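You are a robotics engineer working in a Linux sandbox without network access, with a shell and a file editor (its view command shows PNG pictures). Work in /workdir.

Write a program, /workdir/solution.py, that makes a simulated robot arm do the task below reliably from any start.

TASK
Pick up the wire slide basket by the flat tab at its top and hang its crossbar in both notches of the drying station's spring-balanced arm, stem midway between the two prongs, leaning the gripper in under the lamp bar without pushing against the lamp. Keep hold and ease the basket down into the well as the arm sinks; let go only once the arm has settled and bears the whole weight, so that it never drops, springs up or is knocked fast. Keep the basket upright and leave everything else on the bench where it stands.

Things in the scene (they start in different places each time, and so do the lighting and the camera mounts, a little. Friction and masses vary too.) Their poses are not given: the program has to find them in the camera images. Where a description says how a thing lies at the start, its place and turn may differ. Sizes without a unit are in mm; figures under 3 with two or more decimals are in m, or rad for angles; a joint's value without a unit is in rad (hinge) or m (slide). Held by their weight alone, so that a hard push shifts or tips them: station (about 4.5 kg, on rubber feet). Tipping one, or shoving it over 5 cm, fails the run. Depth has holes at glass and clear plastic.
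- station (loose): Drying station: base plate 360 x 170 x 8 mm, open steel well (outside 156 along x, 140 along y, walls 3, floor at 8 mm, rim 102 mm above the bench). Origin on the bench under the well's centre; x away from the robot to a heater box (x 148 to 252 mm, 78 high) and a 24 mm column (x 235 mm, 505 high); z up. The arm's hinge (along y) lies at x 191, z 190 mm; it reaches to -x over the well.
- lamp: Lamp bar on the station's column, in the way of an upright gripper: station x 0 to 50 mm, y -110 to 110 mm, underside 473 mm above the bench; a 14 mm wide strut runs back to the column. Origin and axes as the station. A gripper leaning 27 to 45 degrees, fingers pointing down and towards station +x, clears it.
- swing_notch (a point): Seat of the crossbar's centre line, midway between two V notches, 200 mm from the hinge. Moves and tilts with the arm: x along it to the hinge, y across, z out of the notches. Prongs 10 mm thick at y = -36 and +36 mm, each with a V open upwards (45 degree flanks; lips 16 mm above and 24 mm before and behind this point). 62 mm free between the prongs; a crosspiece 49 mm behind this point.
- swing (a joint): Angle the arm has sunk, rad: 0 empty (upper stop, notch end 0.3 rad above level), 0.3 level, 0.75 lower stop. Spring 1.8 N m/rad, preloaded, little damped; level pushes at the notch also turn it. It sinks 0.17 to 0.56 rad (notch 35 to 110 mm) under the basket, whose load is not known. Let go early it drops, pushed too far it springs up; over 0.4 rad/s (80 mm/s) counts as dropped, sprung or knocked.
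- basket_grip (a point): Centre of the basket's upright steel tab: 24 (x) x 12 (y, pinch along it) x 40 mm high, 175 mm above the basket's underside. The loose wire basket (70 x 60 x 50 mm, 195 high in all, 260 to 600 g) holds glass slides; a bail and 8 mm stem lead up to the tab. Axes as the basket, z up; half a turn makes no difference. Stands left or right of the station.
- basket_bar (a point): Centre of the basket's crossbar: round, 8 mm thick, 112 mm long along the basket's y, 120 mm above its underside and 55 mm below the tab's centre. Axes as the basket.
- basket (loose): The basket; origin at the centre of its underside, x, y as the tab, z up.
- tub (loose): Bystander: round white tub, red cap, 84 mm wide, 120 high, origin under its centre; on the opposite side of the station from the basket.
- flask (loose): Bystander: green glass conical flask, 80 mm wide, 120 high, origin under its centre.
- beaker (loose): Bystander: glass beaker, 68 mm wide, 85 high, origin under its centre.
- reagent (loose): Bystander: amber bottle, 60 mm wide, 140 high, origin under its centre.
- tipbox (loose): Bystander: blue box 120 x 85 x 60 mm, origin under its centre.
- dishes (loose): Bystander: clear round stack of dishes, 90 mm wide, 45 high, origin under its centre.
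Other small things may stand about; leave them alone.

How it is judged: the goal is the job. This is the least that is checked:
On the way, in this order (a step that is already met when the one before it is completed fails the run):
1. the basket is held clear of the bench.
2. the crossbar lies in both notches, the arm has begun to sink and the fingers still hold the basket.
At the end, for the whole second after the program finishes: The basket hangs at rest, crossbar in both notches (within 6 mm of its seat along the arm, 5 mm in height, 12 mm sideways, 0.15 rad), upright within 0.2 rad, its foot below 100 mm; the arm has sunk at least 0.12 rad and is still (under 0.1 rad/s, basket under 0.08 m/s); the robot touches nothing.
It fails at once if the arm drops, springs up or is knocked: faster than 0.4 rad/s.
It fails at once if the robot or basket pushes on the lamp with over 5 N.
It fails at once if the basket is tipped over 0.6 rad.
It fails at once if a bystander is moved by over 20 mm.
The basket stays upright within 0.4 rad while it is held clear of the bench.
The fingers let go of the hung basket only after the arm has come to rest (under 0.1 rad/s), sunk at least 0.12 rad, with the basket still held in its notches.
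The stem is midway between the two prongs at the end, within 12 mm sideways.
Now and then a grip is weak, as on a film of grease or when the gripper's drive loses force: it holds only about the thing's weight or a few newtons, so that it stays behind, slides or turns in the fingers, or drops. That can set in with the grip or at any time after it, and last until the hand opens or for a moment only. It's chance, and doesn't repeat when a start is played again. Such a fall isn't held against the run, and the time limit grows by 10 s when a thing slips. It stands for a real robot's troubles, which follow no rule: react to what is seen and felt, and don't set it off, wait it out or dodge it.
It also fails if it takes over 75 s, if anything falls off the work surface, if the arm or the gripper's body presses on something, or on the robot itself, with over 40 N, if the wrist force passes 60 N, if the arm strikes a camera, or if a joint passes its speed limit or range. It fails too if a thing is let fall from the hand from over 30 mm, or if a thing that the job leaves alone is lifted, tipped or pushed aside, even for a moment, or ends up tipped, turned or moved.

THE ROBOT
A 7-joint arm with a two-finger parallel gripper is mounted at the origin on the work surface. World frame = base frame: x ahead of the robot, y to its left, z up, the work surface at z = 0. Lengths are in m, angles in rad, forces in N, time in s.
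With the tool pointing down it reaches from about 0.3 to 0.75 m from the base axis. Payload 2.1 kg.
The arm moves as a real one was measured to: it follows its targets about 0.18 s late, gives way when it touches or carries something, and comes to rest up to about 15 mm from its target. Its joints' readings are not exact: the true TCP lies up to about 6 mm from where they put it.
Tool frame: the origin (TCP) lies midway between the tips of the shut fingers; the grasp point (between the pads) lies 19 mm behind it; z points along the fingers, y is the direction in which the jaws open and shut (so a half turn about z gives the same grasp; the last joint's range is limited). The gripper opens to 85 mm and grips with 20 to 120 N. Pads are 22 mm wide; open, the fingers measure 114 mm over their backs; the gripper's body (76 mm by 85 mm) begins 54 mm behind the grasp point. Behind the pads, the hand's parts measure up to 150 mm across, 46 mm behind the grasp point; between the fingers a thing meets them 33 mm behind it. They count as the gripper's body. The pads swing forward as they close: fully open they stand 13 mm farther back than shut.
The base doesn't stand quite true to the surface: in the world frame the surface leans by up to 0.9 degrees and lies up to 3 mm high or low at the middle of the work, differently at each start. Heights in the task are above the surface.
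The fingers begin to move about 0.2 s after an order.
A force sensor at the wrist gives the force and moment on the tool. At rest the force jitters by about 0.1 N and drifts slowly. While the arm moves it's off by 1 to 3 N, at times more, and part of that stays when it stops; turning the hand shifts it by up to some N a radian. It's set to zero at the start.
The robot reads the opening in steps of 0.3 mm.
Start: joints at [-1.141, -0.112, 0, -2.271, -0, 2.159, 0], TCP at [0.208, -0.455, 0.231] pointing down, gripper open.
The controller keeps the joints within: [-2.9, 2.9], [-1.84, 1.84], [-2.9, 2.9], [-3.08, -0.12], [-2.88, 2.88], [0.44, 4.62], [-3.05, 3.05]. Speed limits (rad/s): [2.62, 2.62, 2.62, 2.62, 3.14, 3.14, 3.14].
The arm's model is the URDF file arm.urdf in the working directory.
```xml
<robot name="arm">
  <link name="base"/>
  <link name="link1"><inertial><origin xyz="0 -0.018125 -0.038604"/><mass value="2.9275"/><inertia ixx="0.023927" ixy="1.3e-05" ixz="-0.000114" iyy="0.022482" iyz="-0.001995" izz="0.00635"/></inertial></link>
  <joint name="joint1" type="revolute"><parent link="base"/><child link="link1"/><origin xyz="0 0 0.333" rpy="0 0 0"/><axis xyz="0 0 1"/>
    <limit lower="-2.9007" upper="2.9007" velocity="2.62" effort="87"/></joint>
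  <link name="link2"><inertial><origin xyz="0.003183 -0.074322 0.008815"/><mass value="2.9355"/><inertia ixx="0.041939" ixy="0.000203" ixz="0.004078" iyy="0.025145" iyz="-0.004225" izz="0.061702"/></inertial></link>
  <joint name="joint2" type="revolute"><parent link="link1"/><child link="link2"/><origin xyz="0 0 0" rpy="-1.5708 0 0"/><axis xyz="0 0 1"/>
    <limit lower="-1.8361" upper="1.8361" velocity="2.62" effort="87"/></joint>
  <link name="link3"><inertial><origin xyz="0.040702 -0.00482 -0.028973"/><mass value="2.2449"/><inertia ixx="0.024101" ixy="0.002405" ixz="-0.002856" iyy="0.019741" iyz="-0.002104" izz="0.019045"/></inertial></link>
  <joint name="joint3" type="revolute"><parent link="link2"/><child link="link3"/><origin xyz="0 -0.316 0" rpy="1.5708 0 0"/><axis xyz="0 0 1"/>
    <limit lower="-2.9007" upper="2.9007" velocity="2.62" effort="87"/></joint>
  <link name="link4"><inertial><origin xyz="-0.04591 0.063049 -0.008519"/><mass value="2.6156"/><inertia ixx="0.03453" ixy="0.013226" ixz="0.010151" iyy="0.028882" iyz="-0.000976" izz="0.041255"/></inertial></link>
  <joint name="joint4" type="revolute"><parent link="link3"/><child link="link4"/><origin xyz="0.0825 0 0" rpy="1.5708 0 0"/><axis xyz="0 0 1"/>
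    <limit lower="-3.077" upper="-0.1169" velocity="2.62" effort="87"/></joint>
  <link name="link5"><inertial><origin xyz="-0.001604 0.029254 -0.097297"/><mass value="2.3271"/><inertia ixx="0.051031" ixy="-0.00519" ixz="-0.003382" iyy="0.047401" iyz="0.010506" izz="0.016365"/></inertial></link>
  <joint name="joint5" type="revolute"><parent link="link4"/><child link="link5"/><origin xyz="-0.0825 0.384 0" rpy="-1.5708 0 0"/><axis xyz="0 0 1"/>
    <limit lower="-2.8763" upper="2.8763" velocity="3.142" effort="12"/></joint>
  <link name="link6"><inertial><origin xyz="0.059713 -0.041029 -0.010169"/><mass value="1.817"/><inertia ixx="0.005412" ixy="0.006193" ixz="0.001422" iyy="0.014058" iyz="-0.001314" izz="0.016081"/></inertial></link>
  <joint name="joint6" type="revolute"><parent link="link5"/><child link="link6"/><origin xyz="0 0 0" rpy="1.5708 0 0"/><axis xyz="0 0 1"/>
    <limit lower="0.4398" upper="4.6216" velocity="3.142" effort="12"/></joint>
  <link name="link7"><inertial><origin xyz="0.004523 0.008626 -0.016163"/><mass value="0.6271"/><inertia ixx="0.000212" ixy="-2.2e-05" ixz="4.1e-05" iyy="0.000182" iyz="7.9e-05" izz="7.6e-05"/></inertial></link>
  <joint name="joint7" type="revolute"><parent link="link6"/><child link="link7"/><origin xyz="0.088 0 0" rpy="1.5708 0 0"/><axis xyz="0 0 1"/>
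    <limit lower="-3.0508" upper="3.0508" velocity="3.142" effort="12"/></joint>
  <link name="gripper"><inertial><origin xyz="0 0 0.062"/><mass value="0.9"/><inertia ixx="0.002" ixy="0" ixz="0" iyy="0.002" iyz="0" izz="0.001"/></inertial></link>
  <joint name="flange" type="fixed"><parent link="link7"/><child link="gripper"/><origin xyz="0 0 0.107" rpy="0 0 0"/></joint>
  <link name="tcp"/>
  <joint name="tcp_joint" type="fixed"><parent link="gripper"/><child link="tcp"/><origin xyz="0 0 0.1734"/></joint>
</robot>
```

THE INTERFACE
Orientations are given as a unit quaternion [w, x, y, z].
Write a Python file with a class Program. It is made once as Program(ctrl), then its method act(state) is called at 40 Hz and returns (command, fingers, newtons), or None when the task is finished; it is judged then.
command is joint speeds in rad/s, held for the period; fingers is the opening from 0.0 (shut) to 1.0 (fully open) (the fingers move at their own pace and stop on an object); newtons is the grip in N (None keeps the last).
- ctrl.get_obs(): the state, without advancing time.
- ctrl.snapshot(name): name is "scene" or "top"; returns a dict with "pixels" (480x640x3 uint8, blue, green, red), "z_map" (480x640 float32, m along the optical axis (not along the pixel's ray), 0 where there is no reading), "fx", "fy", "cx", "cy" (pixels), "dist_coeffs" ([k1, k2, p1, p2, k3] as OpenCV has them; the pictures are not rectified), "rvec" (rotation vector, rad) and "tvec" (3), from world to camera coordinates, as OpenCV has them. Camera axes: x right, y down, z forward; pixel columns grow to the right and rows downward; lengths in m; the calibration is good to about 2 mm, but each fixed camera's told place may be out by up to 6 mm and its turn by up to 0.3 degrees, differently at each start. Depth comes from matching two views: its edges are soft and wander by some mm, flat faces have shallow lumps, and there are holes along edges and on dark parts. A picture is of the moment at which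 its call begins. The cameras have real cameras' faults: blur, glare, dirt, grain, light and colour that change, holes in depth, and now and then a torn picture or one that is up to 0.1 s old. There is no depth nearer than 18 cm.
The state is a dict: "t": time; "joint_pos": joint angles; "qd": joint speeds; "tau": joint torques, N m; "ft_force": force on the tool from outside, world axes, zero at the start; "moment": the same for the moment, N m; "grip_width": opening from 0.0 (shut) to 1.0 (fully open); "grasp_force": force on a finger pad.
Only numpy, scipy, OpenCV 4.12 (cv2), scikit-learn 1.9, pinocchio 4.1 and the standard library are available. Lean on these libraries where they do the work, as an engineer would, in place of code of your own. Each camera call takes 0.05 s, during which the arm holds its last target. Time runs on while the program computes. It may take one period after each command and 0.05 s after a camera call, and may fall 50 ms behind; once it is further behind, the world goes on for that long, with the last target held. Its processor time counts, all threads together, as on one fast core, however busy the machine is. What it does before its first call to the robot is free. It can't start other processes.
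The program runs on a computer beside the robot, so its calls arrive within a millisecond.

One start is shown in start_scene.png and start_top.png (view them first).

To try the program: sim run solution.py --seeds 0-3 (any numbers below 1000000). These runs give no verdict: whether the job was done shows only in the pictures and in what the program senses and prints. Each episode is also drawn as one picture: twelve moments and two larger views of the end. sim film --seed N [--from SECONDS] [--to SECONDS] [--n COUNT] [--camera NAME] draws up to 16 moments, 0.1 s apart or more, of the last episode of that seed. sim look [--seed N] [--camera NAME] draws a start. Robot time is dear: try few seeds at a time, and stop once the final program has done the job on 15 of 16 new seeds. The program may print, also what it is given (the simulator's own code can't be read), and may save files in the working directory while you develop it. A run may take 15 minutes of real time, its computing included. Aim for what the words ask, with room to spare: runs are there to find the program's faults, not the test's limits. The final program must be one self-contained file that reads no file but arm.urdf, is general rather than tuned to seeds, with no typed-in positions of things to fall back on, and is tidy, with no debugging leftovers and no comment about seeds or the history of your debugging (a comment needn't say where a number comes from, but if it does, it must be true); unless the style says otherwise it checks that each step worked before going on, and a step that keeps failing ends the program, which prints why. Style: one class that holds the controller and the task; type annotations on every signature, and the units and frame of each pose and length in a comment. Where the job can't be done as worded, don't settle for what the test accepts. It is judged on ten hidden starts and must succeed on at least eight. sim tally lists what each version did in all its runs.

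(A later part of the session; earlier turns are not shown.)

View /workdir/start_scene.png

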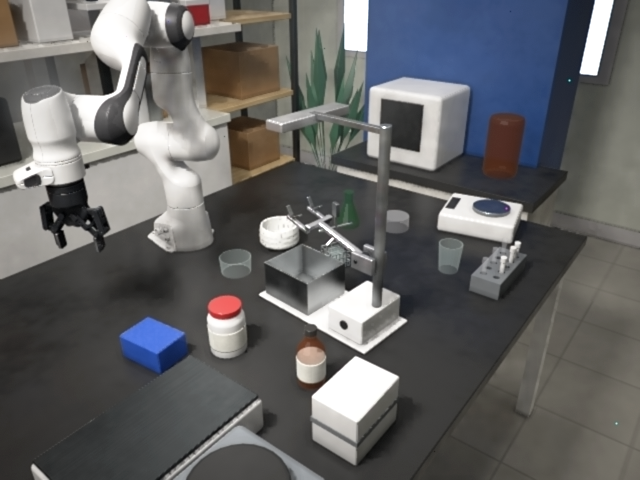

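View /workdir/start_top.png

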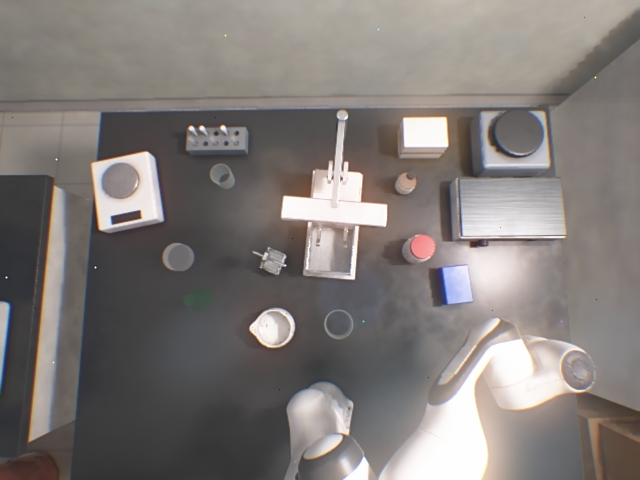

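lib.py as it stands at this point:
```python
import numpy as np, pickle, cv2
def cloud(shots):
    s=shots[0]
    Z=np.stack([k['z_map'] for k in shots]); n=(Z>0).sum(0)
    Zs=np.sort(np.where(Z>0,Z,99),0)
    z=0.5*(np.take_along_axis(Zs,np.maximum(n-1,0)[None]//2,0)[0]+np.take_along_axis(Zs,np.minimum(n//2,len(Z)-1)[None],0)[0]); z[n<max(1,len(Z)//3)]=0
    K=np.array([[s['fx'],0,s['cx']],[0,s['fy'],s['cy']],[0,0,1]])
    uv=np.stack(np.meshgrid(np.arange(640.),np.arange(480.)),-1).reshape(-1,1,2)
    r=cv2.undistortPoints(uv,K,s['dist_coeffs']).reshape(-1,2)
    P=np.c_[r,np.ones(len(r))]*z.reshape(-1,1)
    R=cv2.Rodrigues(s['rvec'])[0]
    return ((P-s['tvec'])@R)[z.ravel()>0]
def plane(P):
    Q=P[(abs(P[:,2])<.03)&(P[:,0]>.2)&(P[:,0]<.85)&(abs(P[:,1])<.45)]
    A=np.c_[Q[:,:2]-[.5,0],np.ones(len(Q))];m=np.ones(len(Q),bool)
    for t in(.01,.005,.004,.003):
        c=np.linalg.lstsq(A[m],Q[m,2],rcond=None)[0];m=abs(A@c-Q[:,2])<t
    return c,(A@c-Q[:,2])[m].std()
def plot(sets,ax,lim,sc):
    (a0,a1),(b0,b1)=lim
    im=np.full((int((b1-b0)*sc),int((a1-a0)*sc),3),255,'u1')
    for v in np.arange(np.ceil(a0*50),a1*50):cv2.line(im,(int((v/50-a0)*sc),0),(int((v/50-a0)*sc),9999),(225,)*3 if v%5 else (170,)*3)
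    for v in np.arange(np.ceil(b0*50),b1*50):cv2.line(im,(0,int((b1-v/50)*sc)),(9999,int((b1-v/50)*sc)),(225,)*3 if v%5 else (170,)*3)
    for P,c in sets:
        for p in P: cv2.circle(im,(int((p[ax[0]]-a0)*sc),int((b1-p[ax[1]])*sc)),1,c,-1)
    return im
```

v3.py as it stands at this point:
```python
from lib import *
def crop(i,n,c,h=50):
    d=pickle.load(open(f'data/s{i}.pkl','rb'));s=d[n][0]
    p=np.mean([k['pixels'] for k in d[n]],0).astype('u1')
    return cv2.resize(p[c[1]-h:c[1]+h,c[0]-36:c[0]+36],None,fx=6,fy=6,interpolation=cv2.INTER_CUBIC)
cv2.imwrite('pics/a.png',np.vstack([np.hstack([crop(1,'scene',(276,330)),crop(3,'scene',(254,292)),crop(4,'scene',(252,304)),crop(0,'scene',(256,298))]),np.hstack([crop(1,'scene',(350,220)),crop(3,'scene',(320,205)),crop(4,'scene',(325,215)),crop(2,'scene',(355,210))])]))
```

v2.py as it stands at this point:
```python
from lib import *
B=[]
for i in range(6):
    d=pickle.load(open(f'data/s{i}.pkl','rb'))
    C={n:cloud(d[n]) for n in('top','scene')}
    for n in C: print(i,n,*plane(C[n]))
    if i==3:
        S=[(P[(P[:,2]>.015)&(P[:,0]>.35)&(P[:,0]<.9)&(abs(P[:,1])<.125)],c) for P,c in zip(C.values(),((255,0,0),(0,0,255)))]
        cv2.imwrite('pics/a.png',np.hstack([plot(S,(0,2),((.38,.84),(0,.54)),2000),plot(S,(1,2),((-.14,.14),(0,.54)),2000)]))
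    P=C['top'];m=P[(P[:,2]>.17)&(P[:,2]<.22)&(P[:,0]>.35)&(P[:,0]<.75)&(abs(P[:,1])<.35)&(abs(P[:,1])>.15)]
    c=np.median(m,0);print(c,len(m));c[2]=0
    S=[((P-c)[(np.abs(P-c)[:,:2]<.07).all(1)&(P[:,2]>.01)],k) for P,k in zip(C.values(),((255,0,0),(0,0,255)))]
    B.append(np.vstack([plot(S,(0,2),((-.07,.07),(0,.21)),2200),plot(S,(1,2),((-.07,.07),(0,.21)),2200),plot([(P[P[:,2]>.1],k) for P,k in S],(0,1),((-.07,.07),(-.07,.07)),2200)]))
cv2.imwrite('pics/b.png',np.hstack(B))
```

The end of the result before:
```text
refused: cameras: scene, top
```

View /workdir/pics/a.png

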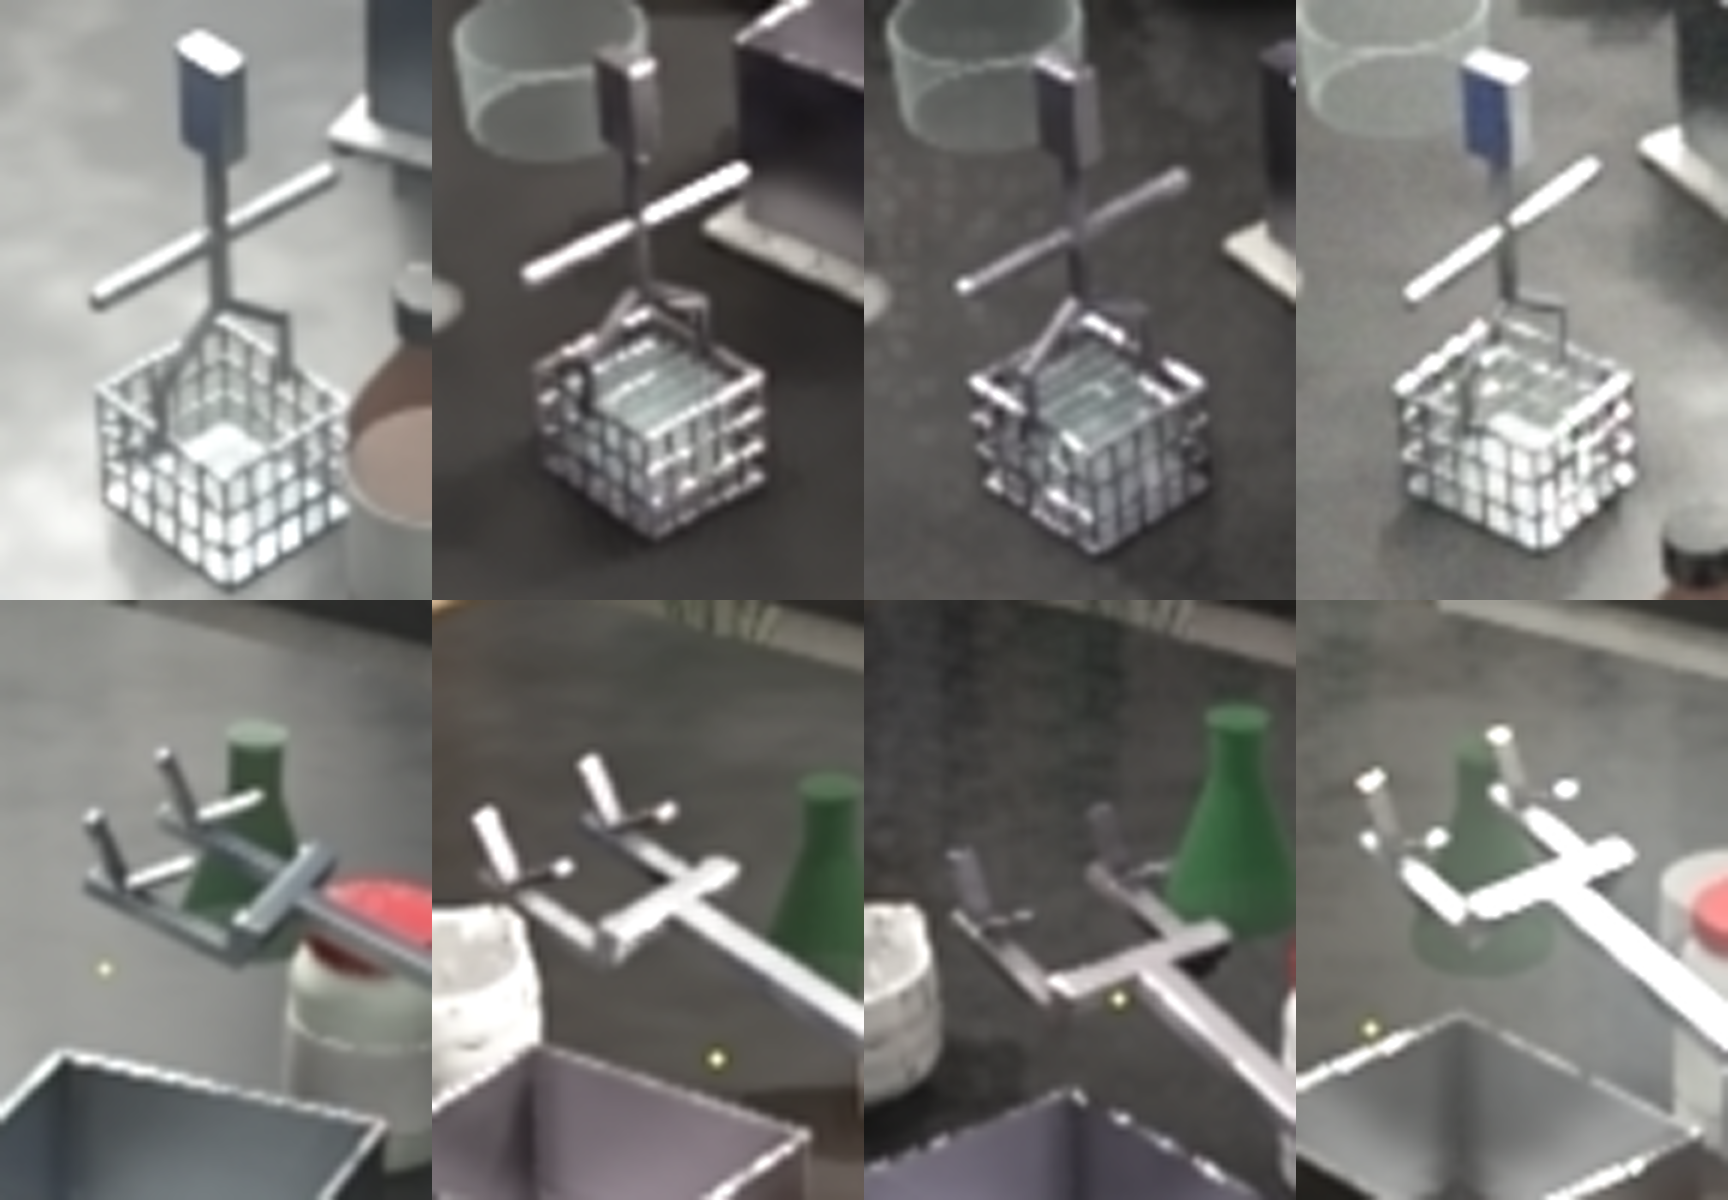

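```bash
cd /workdir; cat > exp1.py <<'E'
import numpy as np, pickle, cv2, time, pinocchio as pin
from scipy.spatial.transform import Rotation as Rot
from scipy.spatial import cKDTree
DT=.025
def cloud(shots):
    s=shots[0]
    Z=np.stack([k['z_map'] for k in shots]); n=(Z>0).sum(0)
    z=Z.sum(0)/np.maximum(n,1)
    K=np.array([[s['fx'],0,s['cx']],[0,s['fy'],s['cy']],[0,0,1]])
    uv=np.stack(np.meshgrid(np.arange(640.),np.arange(480.)),-1).reshape(-1,1,2)
    r=cv2.undistortPoints(uv,K,s['dist_coeffs']).reshape(-1,2)
    P=np.c_[r,np.ones(len(r))]*z.reshape(-1,1)
    R=cv2.Rodrigues(s['rvec'])[0]
    return ((P-s['tvec'])@R)[z.ravel()>0], -R.T@s['tvec']
def plane(P):
    Q=P[(abs(P[:,2])<.03)&(P[:,0]>.2)&(P[:,0]<.85)&(abs(P[:,1])<.45)]
    A=np.c_[Q[:,:2]-[.5,0],np.ones(len(Q))];m=np.ones(len(Q),bool)
    for t in(.01,.005,.004,.003):
        c=np.linalg.lstsq(A[m],Q[m,2],rcond=None)[0];m=abs(A@c-Q[:,2])<t
    return c
def see(shots):
    P,C=cloud(shots);c=plane(P)
    Rb=Rot.from_rotvec([c[1],-c[0],0]).as_matrix();o=np.array([.5,0,0])
    P=(P-o-[0,0,c[2]])@Rb+o;C=(C-o-[0,0,c[2]])@Rb+o
    on=lambda Q,h:C+(Q-C)*((h-C[2])/(Q[:,2]-C[2]))[:,None]
    L=P[(abs(P[:,2]-.497)<.012)&(P[:,0]>.35)&(P[:,0]<.95)&(abs(P[:,1])<.22)];L=on(L,.497)[:,:2]
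    n=np.array([len(k) for k in cKDTree(L).query_ball_point(L,.022)]);K=L[n>.9*np.percentile(n,80)]
    u=np.linalg.svd(K-K.mean(0),full_matrices=False)[2][1];u*=np.sign(u[0]);m=K.mean(0)
    for _ in range(4):
        K=L[(abs((L-m)@u)<.03)];m=K.mean(0);u=np.linalg.svd(K-m,full_matrices=False)[2][1];u*=np.sign(u[0])
    st=(m-.025*u,np.arctan2(u[1],u[0]))
    sy=(P[:,:2]-m)@[-u[1],u[0]]
    T=P[(P[:,2]>.16)&(P[:,2]<.21)&(P[:,0]>.35)&(P[:,0]<.75)&(abs(sy)>.12)&(abs(sy)<.35)]
    t=np.median(T,0);T=T[np.linalg.norm(T-t,axis=1)<.035];t=on(T,.187).mean(0)[:2]
    B=on(P[(P[:,2]>.075)&(P[:,2]<.135)],.121)[:,:2]-t;B=B[np.linalg.norm(B,axis=1)<.065]
    a=np.linspace(-1.5,1.5,301);sc=np.exp(-((B@[np.cos(a),np.sin(a)])/.005)**2).sum(0)
    return Rb,o+[0,0,.25*c[2]],st,(t,a[sc.argmax()])
def Rz(a): return Rot.from_euler('z',a).as_matrix()
class Program:
    def __init__(s, ctrl):
        s.c=ctrl;s.m=pin.buildModelFromUrdf('arm.urdf');s.d=s.m.createData();s.f=s.m.getFrameId('tcp')
        s.g=s.run();s.fing=1.;s.N=60;s.log=[];s.shots={};s.tag='';s.qc=None;s.corr=np.zeros(3)
    def fk(s,q):
        pin.framesForwardKinematics(s.m,s.d,q);T=s.d.oMf[s.f];return T.translation-.019*T.rotation[:,2],T.rotation.copy()
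    def ik(s,p,R,q):
        p=p+.019*R[:,2]
        for _ in range(3):
            J=pin.computeFrameJacobian(s.m,s.d,q,s.f,pin.LOCAL_WORLD_ALIGNED);pin.framesForwardKinematics(s.m,s.d,q);T=s.d.oMf[s.f]
            e=np.r_[p-T.translation,pin.log3(R@T.rotation.T)];q=q+J.T@np.linalg.solve(J@J.T+1e-5*np.eye(6),e)
        return q
    def act(s,st):
        s.st=st
        if s.qc is None: s.qc=st['joint_pos'].copy();s.q=s.qc.copy();s.p,s.R=s.fk(s.q)
        try: next(s.g)
        except StopIteration:
            pickle.dump(dict(log=s.log,shots=s.shots,see=s.see),open('data/e%d.pkl'%(s.see[2][0][0]*1e4),'wb'));print('saved',int(s.see[2][0][0]*1e4));return None
        s.q=s.ik(s.p+s.corr,s.R,s.q);v=(s.q-s.qc)/DT;s.qc=s.q.copy()
        p,R=s.fk(st['joint_pos'])
        s.log.append(dict(st,p=p,R=R,pr=s.p.copy(),Rr=s.R.copy(),pc=s.p+s.corr,qc=s.qc,tag=s.tag,fing=s.fing))
        return v,s.fing,s.N
    def move(s,p,T,R=None,tag=''):
        s.tag=tag;p0,R0=s.p,s.R;w=pin.log3((R0 if R is None else R)@R0.T);n=int(T/DT)
        for i in range(1,n+1):
            u=i/n;u=u*u*u*(10-15*u+6*u*u);s.p=p0+(p-p0)*u;s.R=pin.exp3(w*u)@R0;yield
    def wait(s,T,tag='wait'):
        s.tag=tag
        for i in range(int(T/DT)): yield
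    def fix(s,T):
        s.tag='fix';yield from s.wait(.4)
        for i in range(int(T/DT)):
            s.corr=s.corr+1.5*DT*(s.p-s.fk(s.st['joint_pos'])[0]);yield
    def snap(s,k,n=4): s.shots[k]={c:[s.c.snapshot(c) for _ in range(n)] for c in('top','scene')};s.shots[k]['st']=s.st
    def run(s):
        s.snap('start');Rb,o,(sp,sa),(bp,ba)=s.see=see(s.shots['start']['top']);print(s.see)
        W=lambda p:Rb@(np.array(p)-[.5,0,0])+o
        S=lambda p:W(np.r_[sp,0]+Rz(sa)@p)
        l=np.radians(37);tool=lambda a:Rb@Rz(a)@Rot.from_euler('y',-l).as_matrix()@np.diag([1,-1,-1.])
        print(s.R)
        g=W([*bp,.175]);Rg=tool(ba);up=np.array([0,0,1.])
        yield from s.move(s.p+.1*up,1)
        yield from s.move(g-.07*Rg[:,2]+.03*up,3.5,Rg,'pre');yield from s.wait(.8)
        yield from s.move(g,1.5,tag='in');yield from s.fix(1.5);yield from s.wait(.5);s.snap('open',2)
        s.fing=0;yield from s.wait(2,'close')
        yield from s.move(g+.03*up,1.5,tag='lift');yield from s.wait(1)
        yield from s.move(g+.02*up,1,tag='dn');yield from s.wait(1)
        yield from s.move(g+.03*up,1,tag='up');yield from s.wait(1)
        yield from s.move(g+.165*up,2,tag='up');yield from s.wait(.5)
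        y=(Rz(-sa)@np.r_[bp-sp,0])[1]
        yield from s.move(S([-.07,y*.7,.339]),1.5,tool(sa),tag='tr')
        yield from s.move(S([-.07,0,.339]),2,tag='tr');yield from s.fix(1.5);yield from s.wait(.5);s.snap('stage')
        yield from s.move(S([-.014,0,.339]),2,tag='over');yield from s.move(S([0,0,.324]),1,tag='over');yield from s.fix(1);yield from s.wait(.5);s.snap('over')
        yield from s.move(S([0,0,.314]),1,tag='dn');yield from s.wait(1)
        arc=lambda t:S([.191-.2*np.cos(.3-t),0,.19+.2*np.sin(.3-t)+.055])
        f=[]
        for t in np.arange(0,.6,.06):
            yield from s.move(arc(t),1,tag='arc');yield from s.wait(.9);f.append(np.mean([k['ft_force'] for k in s.log[-12:]],0));print(t,f[-1])
            if f[-1][2]>-.3:break
        s.snap('low')
        w=s.st['grip_width'];s.N=20;yield from s.wait(1,'20N')
        for u in np.linspace(-.05,.05,240): s.fing=w+u;yield from s.wait(DT*1.01,'rel')
        s.fing=.6;yield from s.wait(1.5,'open');s.snap('rel')
        yield from s.move(s.p-.07*s.R[:,2],1.5);yield from s.wait(1);s.snap('end')
E
python - <<'E'
import pickle,numpy as np,exp1
for i in range(6):
    d=pickle.load(open(f'data/s{i}.pkl','rb'));print(exp1.see(d['top'])[2:])
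E
sim run exp1.py --seeds 3
```

```text
((array([0.4909701 , 0.04508537]), np.float64(-0.24092462575323878)), (array([ 0.51221359, -0.22386667]), np.float64(0.08000000000000007)))
((array([0.56843713, 0.03006733]), np.float64(0.22256447371760332)), (array([ 0.62173594, -0.27230124]), np.float64(-0.07000000000000006)))
((array([0.5594664 , 0.06507181]), np.float64(-0.2030061558425656)), (array([ 0.51264615, -0.16669888]), np.float64(-0.1399999999999999)))
((array([0.46970036, 0.00318223]), np.float64(0.04166136689015811)), (array([ 0.49054483, -0.22519536]), np.float64(-0.10999999999999988)))
((array([ 0.5259796 , -0.00699831]), np.float64(-0.21956729253692767)), (array([ 0.49633539, -0.22448893]), np.float64(-0.07000000000000006)))
((array([0.53125293, 0.00732244]), np.float64(-0.11193751625799653)), (array([0.55012757, 0.25295508]), np.float64(-0.24)))
seed 3: stopped at 65.71 s: the program stopped with an error, or used up its computing time (65.71 s, 0.11 s of it while the program computed)
  peaks (forces smoothed over 0.04 s; joint_speed as a share of its limit): {'wrist_N': 6.1, 'joint_speed': 0.37}
  printed:
    Traceback (most recent call last):
      File "/workdir/exp1.py", line 54, in act
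        try: next(s.g)
             ~~~~^^^^^
    StopIteration
    
    During handling of the above exception, another exception occurred:
    
    Traceback (most recent call last):
      File "/workdir/exp1.py", line 56, in act
        pickle.dump(dict(log=s.log,shots=s.shots,see=s.see),open('data/e%d.pkl'%(s.see[2][0][0]*1e4),'wb'));print('saved',int(s.see[2][0][0]*1e4));return None
        ~~~~~~~~~~~^^^^^^^^^^^^^^^^^^^^^^^^^^^^^^^^^^^^^^^^^^^^^^^^^^^^^^^^^^^^^^^^^^^^^^^^^^^^^^^^^^^^^^^^
    OSError: [Errno 27] File too large
    (array([[ 9.99893930e-01, -1.08737435e-05, -1.45646606e-02],
           [-1.08737435e-05,  9.99998885e-01, -1.49308811e-03],
           [ 1.45646606e-02,  1.49308811e-03,  9.99892815e-01]]), array([5.00000000e-01, 0.00000000e+00, 1.28954314e-04]), (array([0.46955329, 0.00316128]), np.float64(0.04054162266598613)), (array([ 0.48998066, -0.2250751 ]), np.float64(-0.10999999999999988)))
    [[ 4.16683208e-01 -9.09051299e-01 -9.16215391e-04]
     [-9.09049054e-01 -4.16684215e-01  2.02049890e-03]
     [-2.21850964e-03 -9.02322975e-06 -9.99997539e-01]]
    0.0 [ 0.12765538  0.04221871 -5.62931181]
    0.06 [-0.59988873 -0.09483205 -4.16224677]
    0.12 [-1.26985552 -0.26864735 -3.44641363]
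    0.18 [-1.8452959  -0.35433833 -3.11420952]
    0.24 [-2.48345726 -0.36546535 -2.35259219]
    0.3 [-2.99825033 -0.48032162 -2.22103243]
    0.36 [-3.31346225 -0.32364856 -1.71583011]
    0.42 [-3.5218485  -0.39632987 -1.26305475]
    0.48 [-4.19918772 -0.24048391 -1.17016826]
    0.54 [-3.00256515 -0.29044174 -0.48250834]
seed 3 drawn, picture: /workdir/pics/film_7_3.png
1 run
```

View /workdir/pics/film_7_3.png

```bash
cd /workdir; ls -la data; df -h .
```

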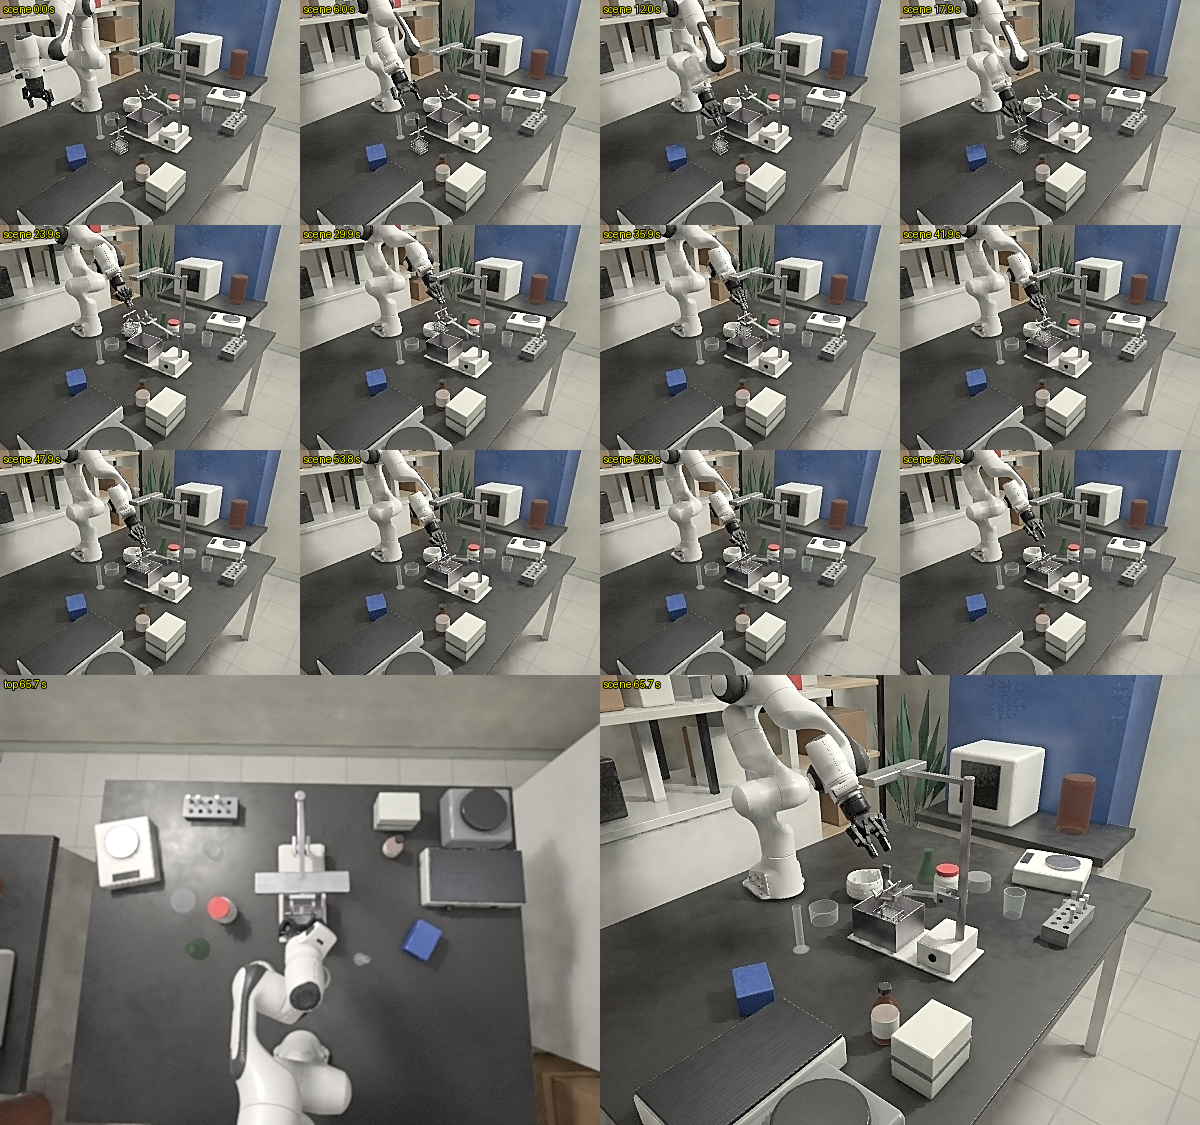

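```text
total 216792
drwxr-xr-x 2 agent agent     4096 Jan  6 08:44 .
drwxr-xr-x 4 agent agent     4096 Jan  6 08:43 ..
-rw-r--r-- 1 agent agent 67108864 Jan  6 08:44 e4695.pkl
-rw-r--r-- 1 agent agent 25809497 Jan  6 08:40 s0.pkl
-rw-r--r-- 1 agent agent 25809497 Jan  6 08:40 s1.pkl
-rw-r--r-- 1 agent agent 25809497 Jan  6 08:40 s2.pkl
-rw-r--r-- 1 agent agent 25809497 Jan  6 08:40 s3.pkl
-rw-r--r-- 1 agent agent 25809497 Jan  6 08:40 s4.pkl
-rw-r--r-- 1 agent agent 25809497 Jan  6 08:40 s5.pkl
Filesystem      Size  Used Avail Use% Mounted on
/dev/vda        252G  2.2G   79G   3% /
```

```bash
cd /workdir; cat > rec.py <<'E'
import pickle,numpy as np
u=pickle._Unpickler(open('data/e4695.pkl','rb'))
try:u.load()
except Exception as e:print(repr(e))
flat=[x for s in u.metastack+[u.stack] for x in s]
log=flat[flat.index('log') +1] if False else next(x for x in flat if isinstance(x,list) and len(x)>1000)
shots={}
for i,x in enumerate(flat):
    if isinstance(x,str) and x in('start','open','stage','over','low') and isinstance(flat[i+1],dict) and flat[i+1]: shots[x]=flat[i+1]
print(len(log),shots.keys())
pickle.dump(log,open('data/e1_log.pkl','wb'))
for k in shots: pickle.dump(shots[k],open(f'data/e1_{k}.pkl','wb'))
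E
python rec.py; rm data/e4695.pkl
cat >> lib.py <<'E'
def chart(t,rows,fn,tags=None,W=1900,H=210):
    ims=[]
    for name,Y in rows:
        Y=np.asarray(Y,float).reshape(len(t),-1);lo,hi=Y.min(),Y.max();hi+=1e-9
        im=np.full((H,W,3),255,'u1');X=(t-t[0])/(t[-1]-t[0])*(W-60)+55;f=lambda y:(H-10-(y-lo)/(hi-lo)*(H-25))
        stp=10**np.floor(np.log10((hi-lo)/3));stp*=next(k for k in(1,2,5,10) if (hi-lo)/(stp*k)<11)
        for v in np.arange(np.ceil(lo/stp),hi/stp)*stp:
            cv2.line(im,(50,int(f(v))),(W,int(f(v))),(220,)*3);cv2.putText(im,'%.3g'%v,(0,int(f(v))+4),0,.4,(0,0,0))
        if tags is not None:
            for i in range(1,len(t)):
                if tags[i]!=tags[i-1]:
                    cv2.line(im,(int(X[i]),0),(int(X[i]),H),(200,)*3)
                    if not ims: cv2.putText(im,tags[i][:6],(int(X[i]),25+i%3*11),0,.4,(0,0,0))
        for v in range(int(t[0])+1,int(t[-1])+1,2): cv2.putText(im,str(v),(int(np.interp(v,t,X)),H-1),0,.35,(0,0,0))
        for y,c in zip(Y.T,[(0,0,255),(0,160,0),(255,0,0),(0,160,200),(200,0,200),(200,200,0),(0,0,0)]):
            cv2.polylines(im,[np.c_[X,f(y)].astype('i4')],False,c,1)
        cv2.putText(im,name,(60,12),0,.5,(0,0,0));ims.append(im)
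    cv2.imwrite(fn,np.vstack(ims))
E
cat > v4.py <<'E'
from lib import *
L=pickle.load(open('data/e1_log.pkl','rb'));g=lambda k:np.array([l[k] for l in L])
t=g('t');e=(g('p')-g('pc'))*1e3
chart(t,[('F',g('ft_force')),('M',g('moment')),('p-pc',np.clip(e,-15,15)),('p-pr',np.clip((g('p')-g('pr'))*1e3,-8,8)),('q-qc',np.clip(g('joint_pos')-g('qc'),-.02,.02)),('q',g('joint_pos'))],'pics/a.png',g('tag'),H=250)
m=t>54
chart(t[m],[('F',g('ft_force')[m]),('M',g('moment')[m]),('w',np.clip(np.c_[g('grip_width'),g('fing')][m]*85,0,25)),('gf',g('grasp_force')[m])],'pics/b.png',g('tag')[m])
E
python v4.py
```

View /workdir/pics/a.png

View /workdir/pics/b.png

```text
EOFError()
2520 dict_keys(['start', 'open', 'stage', 'over'])
```

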